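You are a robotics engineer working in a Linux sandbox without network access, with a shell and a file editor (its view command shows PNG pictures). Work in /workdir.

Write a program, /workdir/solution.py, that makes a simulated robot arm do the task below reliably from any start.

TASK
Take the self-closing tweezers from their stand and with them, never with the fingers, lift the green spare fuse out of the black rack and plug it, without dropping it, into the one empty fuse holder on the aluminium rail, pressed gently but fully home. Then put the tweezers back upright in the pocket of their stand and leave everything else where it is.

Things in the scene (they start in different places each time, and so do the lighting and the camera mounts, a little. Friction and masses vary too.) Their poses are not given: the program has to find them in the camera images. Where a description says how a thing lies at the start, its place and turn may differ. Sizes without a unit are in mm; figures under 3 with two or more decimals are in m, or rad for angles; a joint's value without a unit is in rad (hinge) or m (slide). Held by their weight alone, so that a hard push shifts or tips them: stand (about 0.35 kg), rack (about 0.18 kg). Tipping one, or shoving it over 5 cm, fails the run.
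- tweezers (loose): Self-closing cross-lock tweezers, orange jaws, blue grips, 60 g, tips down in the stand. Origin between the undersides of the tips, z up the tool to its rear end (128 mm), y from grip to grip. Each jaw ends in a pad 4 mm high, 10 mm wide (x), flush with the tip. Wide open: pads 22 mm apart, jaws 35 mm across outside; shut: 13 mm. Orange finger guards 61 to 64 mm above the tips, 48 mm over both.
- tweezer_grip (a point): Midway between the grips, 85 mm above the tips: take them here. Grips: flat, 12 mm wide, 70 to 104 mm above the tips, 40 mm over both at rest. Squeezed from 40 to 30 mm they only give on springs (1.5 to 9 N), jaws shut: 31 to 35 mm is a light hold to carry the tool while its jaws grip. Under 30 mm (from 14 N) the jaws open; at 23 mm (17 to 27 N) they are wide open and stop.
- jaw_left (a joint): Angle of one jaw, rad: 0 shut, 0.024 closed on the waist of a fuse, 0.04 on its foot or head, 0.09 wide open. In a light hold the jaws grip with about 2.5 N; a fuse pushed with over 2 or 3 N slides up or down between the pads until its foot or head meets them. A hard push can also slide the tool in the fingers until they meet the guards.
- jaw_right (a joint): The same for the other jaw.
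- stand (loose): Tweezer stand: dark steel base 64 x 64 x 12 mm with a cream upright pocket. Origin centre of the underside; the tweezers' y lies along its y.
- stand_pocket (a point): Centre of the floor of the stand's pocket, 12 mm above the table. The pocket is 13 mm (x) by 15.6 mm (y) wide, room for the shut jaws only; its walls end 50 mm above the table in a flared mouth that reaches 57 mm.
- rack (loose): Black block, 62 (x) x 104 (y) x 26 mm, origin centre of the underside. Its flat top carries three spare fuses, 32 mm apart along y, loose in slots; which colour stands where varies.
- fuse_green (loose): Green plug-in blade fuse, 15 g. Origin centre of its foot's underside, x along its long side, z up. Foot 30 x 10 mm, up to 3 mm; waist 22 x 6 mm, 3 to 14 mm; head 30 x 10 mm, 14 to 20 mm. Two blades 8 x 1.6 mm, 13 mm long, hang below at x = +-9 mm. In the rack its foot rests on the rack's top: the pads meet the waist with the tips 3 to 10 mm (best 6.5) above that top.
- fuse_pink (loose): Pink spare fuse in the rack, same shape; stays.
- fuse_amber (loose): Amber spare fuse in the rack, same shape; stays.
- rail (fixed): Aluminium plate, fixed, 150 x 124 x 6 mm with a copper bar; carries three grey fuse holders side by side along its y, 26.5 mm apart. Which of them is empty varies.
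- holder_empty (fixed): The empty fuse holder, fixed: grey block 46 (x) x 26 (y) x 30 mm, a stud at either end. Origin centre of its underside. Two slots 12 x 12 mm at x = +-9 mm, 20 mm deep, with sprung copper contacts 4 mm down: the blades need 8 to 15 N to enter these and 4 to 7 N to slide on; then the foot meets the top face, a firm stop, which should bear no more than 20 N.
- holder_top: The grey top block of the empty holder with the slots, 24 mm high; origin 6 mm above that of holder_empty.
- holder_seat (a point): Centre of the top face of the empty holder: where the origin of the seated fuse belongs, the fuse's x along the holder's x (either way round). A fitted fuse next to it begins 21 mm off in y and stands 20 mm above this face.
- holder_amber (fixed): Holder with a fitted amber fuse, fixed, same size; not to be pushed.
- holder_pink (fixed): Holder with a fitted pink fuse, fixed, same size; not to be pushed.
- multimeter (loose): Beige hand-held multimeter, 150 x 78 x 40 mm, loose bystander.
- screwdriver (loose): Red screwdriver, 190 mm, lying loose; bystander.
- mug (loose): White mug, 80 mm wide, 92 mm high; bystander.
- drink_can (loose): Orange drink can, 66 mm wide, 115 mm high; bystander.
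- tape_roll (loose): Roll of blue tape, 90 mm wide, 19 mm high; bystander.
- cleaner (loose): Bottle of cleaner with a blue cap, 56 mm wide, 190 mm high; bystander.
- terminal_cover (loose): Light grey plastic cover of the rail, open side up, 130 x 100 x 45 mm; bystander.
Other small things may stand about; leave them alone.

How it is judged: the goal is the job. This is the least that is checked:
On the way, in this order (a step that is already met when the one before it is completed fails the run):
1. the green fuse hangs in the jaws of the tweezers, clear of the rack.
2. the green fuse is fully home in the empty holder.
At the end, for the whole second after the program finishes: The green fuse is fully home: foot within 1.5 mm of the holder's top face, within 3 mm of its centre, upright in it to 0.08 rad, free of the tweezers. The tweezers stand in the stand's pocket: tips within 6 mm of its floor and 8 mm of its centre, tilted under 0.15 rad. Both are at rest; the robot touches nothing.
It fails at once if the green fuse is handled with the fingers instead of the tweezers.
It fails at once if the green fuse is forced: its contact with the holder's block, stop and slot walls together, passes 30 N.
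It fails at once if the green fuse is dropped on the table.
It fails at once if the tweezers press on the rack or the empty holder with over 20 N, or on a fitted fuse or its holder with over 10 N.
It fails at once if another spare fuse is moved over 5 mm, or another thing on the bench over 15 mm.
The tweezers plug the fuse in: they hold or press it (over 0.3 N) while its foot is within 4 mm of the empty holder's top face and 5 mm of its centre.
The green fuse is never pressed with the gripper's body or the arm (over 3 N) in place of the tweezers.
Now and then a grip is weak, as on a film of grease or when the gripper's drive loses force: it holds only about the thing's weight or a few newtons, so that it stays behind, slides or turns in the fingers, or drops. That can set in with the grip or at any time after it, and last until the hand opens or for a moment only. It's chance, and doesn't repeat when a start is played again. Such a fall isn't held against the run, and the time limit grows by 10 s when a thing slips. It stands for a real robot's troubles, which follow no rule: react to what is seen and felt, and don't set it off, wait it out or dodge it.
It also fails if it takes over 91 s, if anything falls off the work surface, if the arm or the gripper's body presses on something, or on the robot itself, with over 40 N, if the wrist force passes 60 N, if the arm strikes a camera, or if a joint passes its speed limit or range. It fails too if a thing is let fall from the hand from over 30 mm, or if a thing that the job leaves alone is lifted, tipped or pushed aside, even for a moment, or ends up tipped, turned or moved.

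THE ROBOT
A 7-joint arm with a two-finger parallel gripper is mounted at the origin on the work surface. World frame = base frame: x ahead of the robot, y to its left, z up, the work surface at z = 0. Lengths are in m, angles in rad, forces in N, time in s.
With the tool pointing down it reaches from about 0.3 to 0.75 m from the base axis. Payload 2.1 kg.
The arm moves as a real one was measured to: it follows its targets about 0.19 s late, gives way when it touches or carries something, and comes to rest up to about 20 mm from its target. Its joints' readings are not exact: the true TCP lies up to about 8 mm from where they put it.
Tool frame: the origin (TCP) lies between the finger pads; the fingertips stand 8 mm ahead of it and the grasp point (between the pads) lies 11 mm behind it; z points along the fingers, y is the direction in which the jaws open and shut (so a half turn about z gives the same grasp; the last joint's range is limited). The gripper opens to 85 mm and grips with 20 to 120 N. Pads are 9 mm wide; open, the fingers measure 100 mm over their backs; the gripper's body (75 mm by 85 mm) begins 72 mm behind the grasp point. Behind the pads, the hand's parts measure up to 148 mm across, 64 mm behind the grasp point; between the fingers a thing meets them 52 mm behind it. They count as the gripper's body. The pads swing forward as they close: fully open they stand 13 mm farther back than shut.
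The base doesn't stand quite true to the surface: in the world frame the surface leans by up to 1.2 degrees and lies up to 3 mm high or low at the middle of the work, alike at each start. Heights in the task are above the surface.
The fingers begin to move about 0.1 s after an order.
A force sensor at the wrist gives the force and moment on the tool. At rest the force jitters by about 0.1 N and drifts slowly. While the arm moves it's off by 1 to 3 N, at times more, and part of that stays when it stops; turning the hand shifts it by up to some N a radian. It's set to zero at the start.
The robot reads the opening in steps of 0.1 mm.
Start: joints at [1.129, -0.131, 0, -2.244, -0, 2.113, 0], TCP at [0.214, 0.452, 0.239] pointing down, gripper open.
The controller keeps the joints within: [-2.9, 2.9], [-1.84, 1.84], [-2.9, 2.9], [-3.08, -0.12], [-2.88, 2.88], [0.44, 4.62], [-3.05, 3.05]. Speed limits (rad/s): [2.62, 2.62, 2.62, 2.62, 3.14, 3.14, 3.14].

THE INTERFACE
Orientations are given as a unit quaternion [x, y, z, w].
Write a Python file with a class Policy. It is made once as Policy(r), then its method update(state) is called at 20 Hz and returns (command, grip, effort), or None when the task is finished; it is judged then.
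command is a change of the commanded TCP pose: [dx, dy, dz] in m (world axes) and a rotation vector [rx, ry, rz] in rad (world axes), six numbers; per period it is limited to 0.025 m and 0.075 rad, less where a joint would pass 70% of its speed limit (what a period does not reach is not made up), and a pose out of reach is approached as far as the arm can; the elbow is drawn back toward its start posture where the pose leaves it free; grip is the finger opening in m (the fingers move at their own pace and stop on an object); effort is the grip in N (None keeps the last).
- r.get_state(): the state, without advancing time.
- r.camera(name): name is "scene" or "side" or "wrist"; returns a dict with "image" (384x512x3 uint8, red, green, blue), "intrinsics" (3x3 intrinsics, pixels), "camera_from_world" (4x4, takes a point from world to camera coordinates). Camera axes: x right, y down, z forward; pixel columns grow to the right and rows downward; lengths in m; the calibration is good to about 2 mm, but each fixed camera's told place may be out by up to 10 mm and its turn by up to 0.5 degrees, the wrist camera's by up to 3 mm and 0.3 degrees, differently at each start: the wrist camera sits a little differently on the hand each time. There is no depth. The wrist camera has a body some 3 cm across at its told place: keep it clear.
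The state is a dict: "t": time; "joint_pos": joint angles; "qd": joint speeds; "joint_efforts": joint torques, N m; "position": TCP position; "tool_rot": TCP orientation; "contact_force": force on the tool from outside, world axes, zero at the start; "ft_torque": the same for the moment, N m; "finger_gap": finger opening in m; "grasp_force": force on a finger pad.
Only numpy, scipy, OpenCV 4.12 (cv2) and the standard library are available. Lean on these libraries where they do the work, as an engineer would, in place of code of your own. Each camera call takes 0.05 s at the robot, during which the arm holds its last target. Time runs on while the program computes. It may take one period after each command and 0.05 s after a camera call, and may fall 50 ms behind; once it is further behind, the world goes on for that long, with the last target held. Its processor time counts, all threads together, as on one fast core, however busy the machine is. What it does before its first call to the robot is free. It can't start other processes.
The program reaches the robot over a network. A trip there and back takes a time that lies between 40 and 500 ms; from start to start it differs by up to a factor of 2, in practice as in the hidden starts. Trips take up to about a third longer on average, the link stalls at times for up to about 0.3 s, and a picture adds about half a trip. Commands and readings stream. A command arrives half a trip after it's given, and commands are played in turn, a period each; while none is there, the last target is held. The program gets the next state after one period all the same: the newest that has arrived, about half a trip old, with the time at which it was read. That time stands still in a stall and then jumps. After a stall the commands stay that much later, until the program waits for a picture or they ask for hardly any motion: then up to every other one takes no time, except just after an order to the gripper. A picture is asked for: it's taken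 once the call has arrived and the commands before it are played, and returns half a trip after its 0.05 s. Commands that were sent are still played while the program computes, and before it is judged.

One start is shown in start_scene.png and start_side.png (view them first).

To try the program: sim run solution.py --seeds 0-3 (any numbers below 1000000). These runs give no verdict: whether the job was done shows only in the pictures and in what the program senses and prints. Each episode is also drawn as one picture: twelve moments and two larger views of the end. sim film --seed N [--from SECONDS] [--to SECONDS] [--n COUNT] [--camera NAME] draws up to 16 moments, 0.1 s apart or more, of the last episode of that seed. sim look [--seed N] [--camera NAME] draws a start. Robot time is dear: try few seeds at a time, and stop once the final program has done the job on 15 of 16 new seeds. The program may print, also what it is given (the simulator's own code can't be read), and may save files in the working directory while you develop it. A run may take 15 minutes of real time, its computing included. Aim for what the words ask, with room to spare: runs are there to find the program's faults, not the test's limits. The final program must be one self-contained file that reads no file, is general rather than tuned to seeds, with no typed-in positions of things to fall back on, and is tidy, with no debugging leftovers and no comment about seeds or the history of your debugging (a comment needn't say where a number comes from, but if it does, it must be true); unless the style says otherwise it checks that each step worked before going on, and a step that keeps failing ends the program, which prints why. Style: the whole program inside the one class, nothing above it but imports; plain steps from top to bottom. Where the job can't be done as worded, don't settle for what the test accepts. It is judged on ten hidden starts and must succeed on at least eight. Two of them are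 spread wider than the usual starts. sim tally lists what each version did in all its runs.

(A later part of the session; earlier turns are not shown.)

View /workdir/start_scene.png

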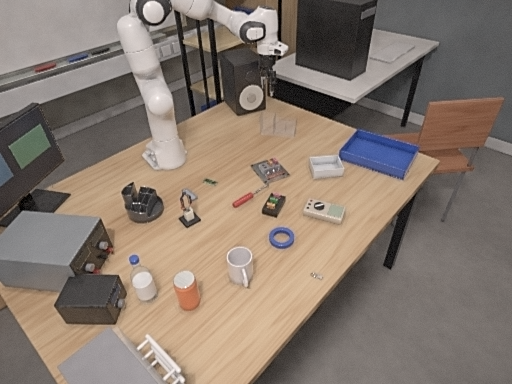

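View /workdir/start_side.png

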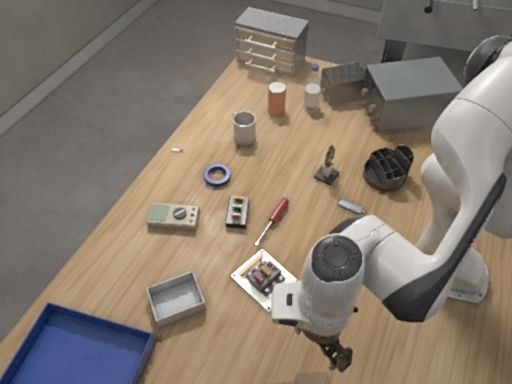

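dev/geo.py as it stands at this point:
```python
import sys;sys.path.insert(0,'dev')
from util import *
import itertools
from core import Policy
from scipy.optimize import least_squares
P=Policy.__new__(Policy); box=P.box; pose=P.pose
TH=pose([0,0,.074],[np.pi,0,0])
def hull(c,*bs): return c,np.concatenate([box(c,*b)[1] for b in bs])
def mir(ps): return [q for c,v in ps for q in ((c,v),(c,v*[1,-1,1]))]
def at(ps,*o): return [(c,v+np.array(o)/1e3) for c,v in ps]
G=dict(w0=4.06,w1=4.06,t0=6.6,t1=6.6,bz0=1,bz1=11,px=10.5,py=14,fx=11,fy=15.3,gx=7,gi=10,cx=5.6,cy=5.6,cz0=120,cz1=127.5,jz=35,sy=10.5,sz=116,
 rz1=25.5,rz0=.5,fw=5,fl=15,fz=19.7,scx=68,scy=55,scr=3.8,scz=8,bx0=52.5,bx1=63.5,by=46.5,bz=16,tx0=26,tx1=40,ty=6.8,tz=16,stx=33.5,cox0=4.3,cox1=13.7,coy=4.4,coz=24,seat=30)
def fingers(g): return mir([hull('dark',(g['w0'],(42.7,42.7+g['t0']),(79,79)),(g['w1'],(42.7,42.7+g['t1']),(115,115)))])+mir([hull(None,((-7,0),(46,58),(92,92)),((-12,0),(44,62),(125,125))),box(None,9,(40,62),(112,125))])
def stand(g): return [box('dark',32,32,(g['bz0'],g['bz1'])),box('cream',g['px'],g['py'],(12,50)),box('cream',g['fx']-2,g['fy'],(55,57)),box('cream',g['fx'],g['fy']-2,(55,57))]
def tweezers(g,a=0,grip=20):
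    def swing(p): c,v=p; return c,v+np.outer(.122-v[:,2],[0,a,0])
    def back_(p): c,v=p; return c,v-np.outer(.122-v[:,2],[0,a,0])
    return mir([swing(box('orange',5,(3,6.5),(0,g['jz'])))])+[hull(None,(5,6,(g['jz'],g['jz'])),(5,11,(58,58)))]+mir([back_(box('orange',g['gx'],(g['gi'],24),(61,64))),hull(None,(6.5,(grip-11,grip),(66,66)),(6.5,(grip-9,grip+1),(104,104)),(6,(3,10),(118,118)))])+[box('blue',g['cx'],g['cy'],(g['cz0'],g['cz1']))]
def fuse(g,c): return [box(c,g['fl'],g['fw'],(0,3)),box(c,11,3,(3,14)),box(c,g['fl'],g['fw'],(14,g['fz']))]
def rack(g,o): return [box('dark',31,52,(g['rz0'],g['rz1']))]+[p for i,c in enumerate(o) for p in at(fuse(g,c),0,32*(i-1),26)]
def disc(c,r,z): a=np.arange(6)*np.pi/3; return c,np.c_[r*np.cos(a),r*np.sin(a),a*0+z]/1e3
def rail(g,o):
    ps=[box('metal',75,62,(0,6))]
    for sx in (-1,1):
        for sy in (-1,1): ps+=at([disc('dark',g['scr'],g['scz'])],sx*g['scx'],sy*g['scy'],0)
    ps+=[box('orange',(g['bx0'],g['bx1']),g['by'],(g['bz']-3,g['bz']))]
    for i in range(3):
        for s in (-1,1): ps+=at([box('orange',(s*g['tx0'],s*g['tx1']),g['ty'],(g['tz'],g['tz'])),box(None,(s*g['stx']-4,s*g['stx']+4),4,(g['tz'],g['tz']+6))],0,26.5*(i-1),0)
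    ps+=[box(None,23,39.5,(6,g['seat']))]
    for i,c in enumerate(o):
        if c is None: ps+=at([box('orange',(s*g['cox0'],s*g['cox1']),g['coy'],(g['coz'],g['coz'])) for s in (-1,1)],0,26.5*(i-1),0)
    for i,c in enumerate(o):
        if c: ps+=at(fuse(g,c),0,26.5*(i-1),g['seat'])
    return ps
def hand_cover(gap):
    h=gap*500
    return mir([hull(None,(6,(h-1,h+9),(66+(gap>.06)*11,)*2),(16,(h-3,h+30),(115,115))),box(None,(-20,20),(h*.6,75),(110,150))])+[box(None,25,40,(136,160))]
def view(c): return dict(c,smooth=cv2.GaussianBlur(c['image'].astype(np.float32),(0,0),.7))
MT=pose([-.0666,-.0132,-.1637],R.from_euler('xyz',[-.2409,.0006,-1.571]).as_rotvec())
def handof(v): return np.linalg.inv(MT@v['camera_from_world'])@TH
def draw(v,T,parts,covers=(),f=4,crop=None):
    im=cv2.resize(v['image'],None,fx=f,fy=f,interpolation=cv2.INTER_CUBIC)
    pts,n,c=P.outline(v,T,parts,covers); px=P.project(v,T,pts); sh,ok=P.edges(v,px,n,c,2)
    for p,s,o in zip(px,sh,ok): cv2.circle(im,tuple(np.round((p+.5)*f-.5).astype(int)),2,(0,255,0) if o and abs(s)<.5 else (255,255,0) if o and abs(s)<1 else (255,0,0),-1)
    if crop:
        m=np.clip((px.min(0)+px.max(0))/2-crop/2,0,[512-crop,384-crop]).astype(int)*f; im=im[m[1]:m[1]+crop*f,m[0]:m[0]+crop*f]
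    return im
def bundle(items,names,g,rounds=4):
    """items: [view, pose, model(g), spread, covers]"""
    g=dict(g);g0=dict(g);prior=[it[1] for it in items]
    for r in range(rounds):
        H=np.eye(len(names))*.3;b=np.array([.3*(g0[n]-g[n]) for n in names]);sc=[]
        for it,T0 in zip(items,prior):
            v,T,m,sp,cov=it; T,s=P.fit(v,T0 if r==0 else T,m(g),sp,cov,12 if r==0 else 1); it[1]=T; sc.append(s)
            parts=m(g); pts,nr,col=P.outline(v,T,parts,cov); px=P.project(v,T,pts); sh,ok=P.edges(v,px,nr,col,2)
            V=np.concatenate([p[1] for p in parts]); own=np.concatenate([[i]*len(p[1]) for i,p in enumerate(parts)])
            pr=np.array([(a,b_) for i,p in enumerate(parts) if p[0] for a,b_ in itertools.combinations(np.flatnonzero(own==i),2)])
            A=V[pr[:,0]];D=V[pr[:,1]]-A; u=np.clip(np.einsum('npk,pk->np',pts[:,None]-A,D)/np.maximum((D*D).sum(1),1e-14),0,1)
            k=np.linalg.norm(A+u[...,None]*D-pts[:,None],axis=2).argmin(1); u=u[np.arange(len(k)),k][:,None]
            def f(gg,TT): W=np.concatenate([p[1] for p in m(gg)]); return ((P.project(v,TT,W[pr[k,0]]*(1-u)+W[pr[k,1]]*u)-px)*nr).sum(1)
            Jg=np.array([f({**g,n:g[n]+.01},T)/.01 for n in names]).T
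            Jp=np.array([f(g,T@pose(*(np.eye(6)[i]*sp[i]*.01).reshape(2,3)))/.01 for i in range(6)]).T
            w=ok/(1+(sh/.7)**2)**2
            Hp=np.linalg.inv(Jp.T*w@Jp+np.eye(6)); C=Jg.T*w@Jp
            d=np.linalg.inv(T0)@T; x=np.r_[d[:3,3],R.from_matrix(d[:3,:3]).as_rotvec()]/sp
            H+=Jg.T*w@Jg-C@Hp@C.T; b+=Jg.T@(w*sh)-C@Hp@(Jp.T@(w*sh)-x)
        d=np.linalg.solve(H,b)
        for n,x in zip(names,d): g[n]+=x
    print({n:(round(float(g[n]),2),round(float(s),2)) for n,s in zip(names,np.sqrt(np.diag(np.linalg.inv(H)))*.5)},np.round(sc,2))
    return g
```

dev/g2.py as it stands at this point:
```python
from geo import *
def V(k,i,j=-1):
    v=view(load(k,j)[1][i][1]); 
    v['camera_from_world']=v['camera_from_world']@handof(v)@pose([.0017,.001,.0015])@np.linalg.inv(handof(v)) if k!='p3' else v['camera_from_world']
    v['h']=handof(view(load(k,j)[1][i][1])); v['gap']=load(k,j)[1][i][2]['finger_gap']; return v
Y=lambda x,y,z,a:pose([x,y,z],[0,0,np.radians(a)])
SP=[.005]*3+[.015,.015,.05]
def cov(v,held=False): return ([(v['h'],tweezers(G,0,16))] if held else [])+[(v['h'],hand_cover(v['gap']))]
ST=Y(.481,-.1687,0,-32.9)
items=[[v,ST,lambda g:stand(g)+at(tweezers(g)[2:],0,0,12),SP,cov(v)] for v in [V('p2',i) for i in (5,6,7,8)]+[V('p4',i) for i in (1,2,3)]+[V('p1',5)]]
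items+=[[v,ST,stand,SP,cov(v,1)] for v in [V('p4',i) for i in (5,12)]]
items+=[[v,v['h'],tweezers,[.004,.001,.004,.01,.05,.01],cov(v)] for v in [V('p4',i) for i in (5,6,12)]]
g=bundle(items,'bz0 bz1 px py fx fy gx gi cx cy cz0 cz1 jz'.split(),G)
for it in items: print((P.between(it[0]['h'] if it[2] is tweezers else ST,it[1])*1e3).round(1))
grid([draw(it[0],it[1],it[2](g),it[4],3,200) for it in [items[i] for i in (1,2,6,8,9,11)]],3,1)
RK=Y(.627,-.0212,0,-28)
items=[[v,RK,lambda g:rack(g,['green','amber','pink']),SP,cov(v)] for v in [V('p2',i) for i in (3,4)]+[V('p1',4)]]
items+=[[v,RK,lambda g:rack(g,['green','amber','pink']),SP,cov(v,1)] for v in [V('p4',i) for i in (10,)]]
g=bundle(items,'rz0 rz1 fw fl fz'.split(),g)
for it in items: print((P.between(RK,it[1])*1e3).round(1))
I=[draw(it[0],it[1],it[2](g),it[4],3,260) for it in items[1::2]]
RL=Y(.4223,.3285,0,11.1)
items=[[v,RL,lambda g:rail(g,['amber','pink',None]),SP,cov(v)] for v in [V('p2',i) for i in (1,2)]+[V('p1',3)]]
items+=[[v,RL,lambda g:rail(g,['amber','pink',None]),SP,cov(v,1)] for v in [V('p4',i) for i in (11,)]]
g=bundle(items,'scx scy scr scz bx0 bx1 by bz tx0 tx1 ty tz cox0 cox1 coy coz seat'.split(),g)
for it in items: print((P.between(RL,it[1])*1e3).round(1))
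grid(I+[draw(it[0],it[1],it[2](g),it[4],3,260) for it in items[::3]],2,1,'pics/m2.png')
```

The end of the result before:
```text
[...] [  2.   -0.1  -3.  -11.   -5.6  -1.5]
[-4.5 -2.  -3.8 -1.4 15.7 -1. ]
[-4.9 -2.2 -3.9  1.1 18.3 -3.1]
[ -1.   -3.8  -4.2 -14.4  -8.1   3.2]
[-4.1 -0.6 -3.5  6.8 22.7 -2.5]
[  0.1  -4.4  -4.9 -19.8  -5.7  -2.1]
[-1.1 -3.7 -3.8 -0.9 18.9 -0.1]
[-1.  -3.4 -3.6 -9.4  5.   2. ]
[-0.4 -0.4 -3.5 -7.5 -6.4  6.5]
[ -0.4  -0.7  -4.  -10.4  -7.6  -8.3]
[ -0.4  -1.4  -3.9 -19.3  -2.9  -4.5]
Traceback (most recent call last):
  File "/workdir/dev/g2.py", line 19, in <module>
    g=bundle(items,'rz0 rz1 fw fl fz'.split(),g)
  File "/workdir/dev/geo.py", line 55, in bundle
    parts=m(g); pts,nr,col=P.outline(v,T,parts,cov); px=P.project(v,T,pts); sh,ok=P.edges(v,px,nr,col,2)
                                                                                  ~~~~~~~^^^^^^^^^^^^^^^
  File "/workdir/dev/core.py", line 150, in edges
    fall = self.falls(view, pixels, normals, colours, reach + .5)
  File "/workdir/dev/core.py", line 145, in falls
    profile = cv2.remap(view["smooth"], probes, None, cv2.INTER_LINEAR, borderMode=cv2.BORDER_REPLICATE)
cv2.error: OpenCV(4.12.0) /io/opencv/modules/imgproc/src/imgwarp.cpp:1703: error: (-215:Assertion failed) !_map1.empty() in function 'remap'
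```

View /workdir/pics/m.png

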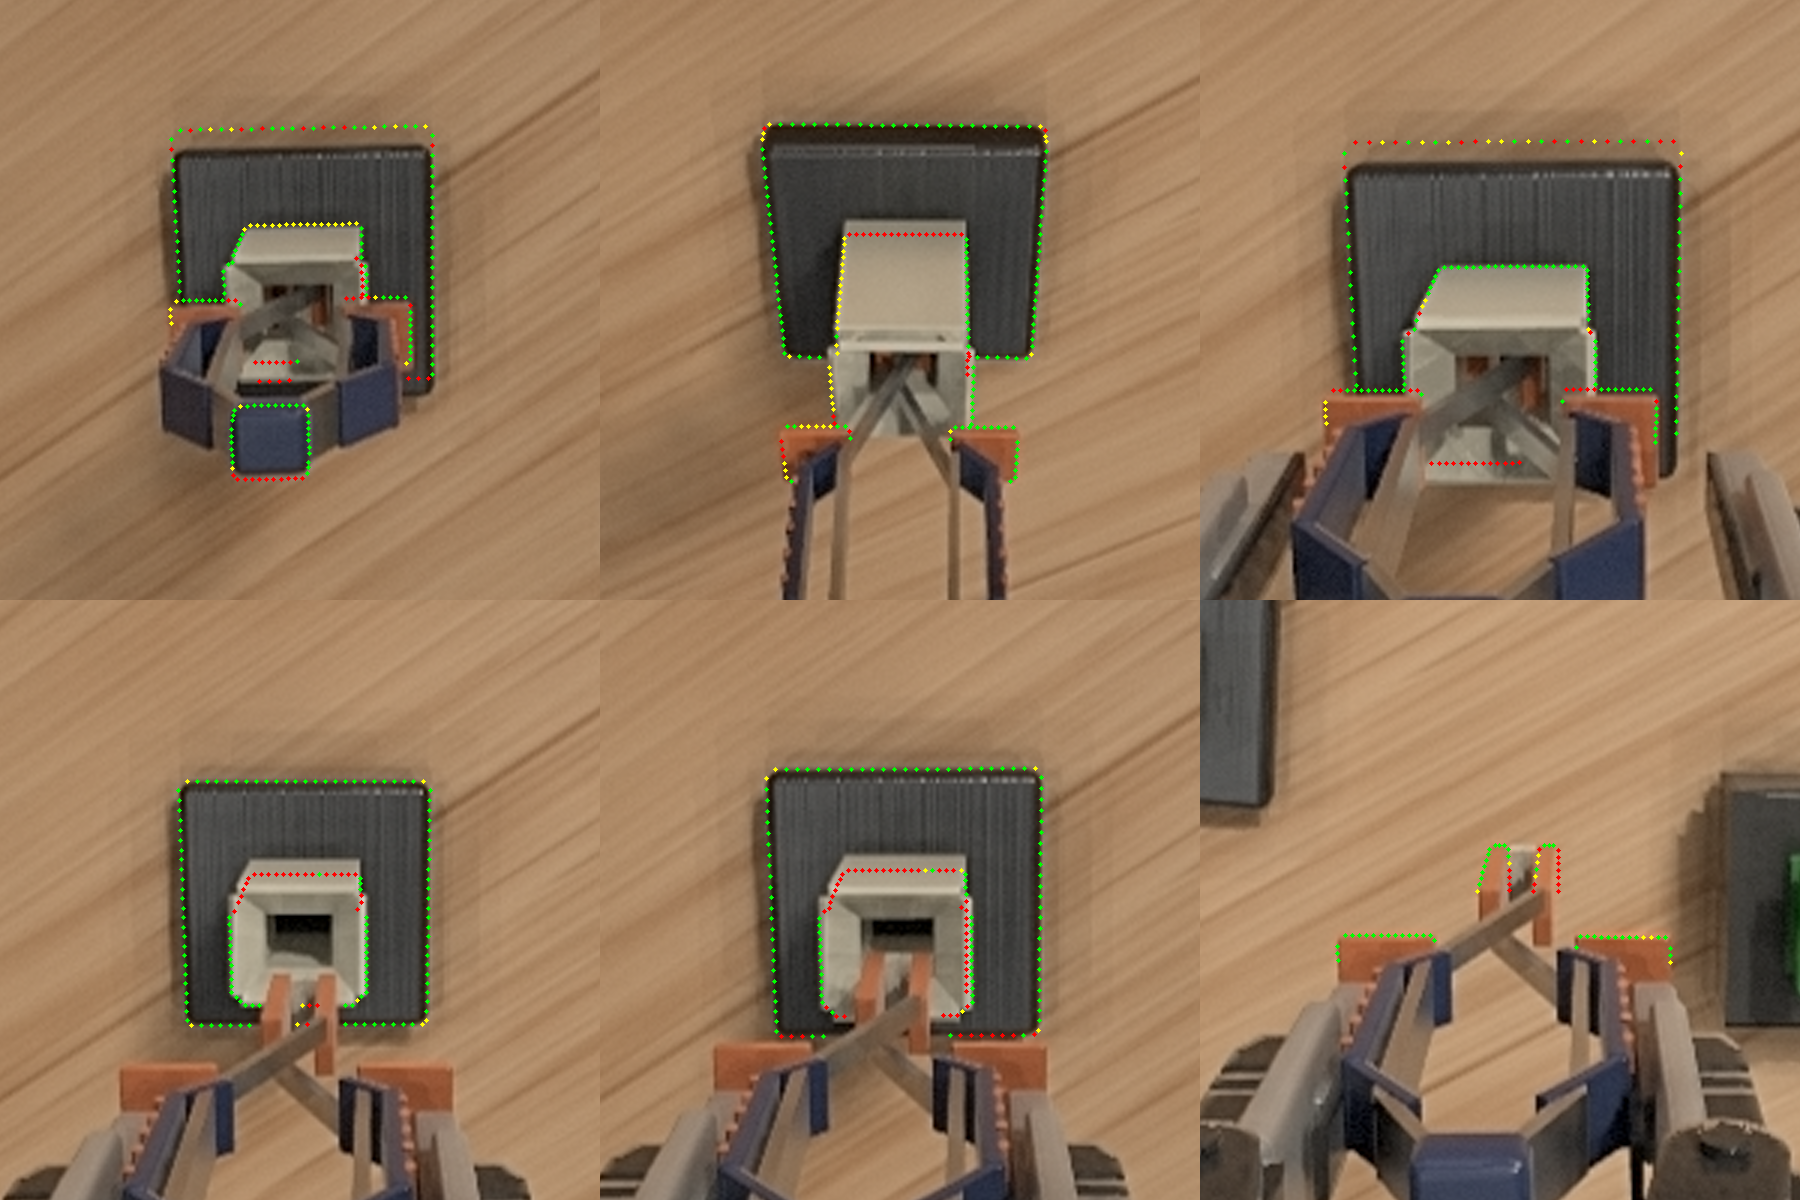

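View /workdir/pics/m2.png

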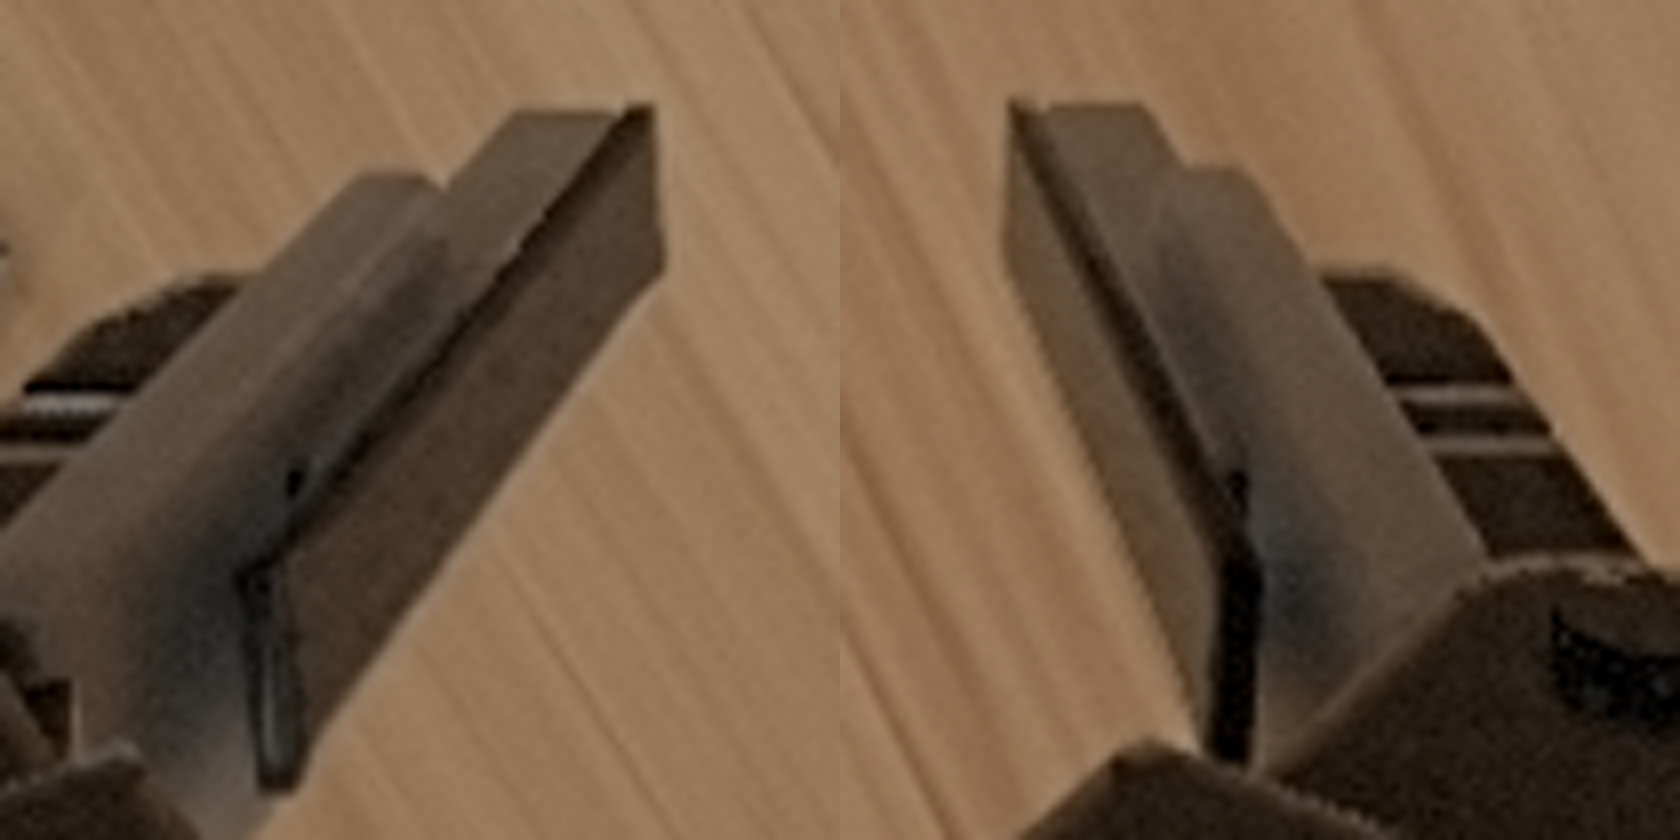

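```bash
cd /workdir; python3 - <<'E'
s=open('dev/geo.py').read()
s=s.replace("px=10.5,py=14,fx=11,fy=15.3","px=12.7,py=14.1,fx=13.9,fy=15.3,j0=3,j1=6.5").replace("5,(3,6.5),(0","5,(g['j0'],g['j1']),(0")
a=s.index("def hand_cover");b=s.index("def view")
s=s[:a]+'''def hand_cover(gap):
    h=gap*500; z=66+13*(gap/.085)**3
    return mir([hull(None,(6,(h-1,h+9),(z,z)),(8,(h-1,h+24),(z+25,z+25))),box(None,(-8,30),(h*.65,85),(z+47,150))])+[box(None,(5,40),40,(137,150))]
'''+s[b:]
open('dev/geo.py','w').write(s)
s=open('dev/g2.py').read()
s=s.replace("cz1 jz","cz1 j0 j1").replace("ST=Y(.481,-.1687,0,","ST=Y(.480,-.172,-.004,").replace("-.0212,0,","-.0212,-.003,").replace("[V('p2',i) for i in (3,4)]+[V('p1',4)]","[V('p2',i) for i in (3,4)]")
s+='''
I=[]
for v in (V('p2',3),V('p4',3),V('p4',6),V('p4',9)):
    im=v['image'].copy()
    for c,p in hand_cover(v['gap']): cv2.polylines(im,[cv2.convexHull(P.project(v,v['h'],p).astype(np.int32))],True,(0,255,0))
    I.append(im)
grid(I,2,1.5,'pics/m3.png')
'''
open('dev/g2.py','w').write(s)
E
python3 dev/g2.py
```

View /workdir/pics/m.png

View /workdir/pics/m2.png

View /workdir/pics/m3.png

```text
{'bz0': (1.94, 0.21), 'bz1': (10.7, 0.25), 'px': (12.98, 0.05), 'py': (14.18, 0.04), 'fx': (13.72, 0.07), 'fy': (15.39, 0.03), 'gx': (6.7, 0.06), 'gi': (10.29, 0.08), 'cx': (4.52, 0.06), 'cy': (5.65, 0.02), 'cz0': (118.86, 0.31), 'cz1': (128.41, 0.18), 'j0': (2.96, 0.08), 'j1': (6.1, 0.06)} [0.94 0.85 0.88 0.9  0.9  0.89 0.81 0.89 0.97 0.92 0.69 0.68 0.63]
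[ -0.4  -1.4  -2.7 -11.7  -5.5   2.1]
[ -0.   -0.7  -2.2 -12.   -5.6   1.9]
[ 2.7  3.4  0.3 -1.7  6.  -0.9]
[ -0.1  -0.9  -2.4 -14.1  -5.2   3.5]
[ -0.2  -1.3  -1.9 -14.   -6.    0.2]
[  0.1  -0.5  -1.9 -10.5  -3.3   3.4]
[ 0.4  0.6 -1.1 -8.6 -3.1  4. ]
[  1.1  -1.1  -2.6 -16.9   1.5  -1.8]
[  0.2  -0.6  -2.1 -16.4  -7.4   1.2]
[  0.2  -0.2  -1.3 -15.9  -7.8   2.3]
[ -0.5  -1.1  -4.  -14.7  -0.9   4.5]
[  0.2  -1.7  -4.5 -21.4 -12.7  -7.8]
[-2.5  0.3 -4.  -2.9 14.9  2.4]
{'rz0': (1.26, 0.6), 'rz1': (24.46, 0.23), 'fw': (5.07, 0.02), 'fl': (14.9, 0.04), 'fz': (18.27, 0.3)} [0.88 0.81 0.85]
[ -2.   -3.8   4.5 -24.1 -10.7  -3.8]
[ -2.1  -3.4   3.7 -22.9 -15.2  -2. ]
[ -2.   -3.8   4.  -22.8  -8.   -3.1]
{'scx': (68.1, 0.06), 'scy': (54.99, 0.06), 'scr': (4.56, 0.04), 'scz': (7.84, 0.21), 'bx0': (51.85, 0.21), 'bx1': (62.89, 0.2), 'by': (46.28, 0.09), 'bz': (16.97, 0.44), 'tx0': (25.77, 0.06), 'tx1': (40.59, 0.04), 'ty': (6.94, 0.02), 'tz': (18.48, 0.18), 'cox0': (3.9, 0.08), 'cox1': (14.24, 0.09), 'coy': (3.47, 0.05), 'coz': (27.87, 0.23), 'seat': (34.83, 0.19)} [0.86 0.81 0.71 0.82]
[  0.5  -2.4  -4.1 -12.9  -6.5  -2.2]
[ -0.   -2.7  -3.9 -17.2  -8.   -0. ]
[ -1.8  -5.4  -5.6 -34.9  -9.6  -4.4]
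[ 0.6 -2.4 -4.5 -8.4 -8.1 -3.8]
```

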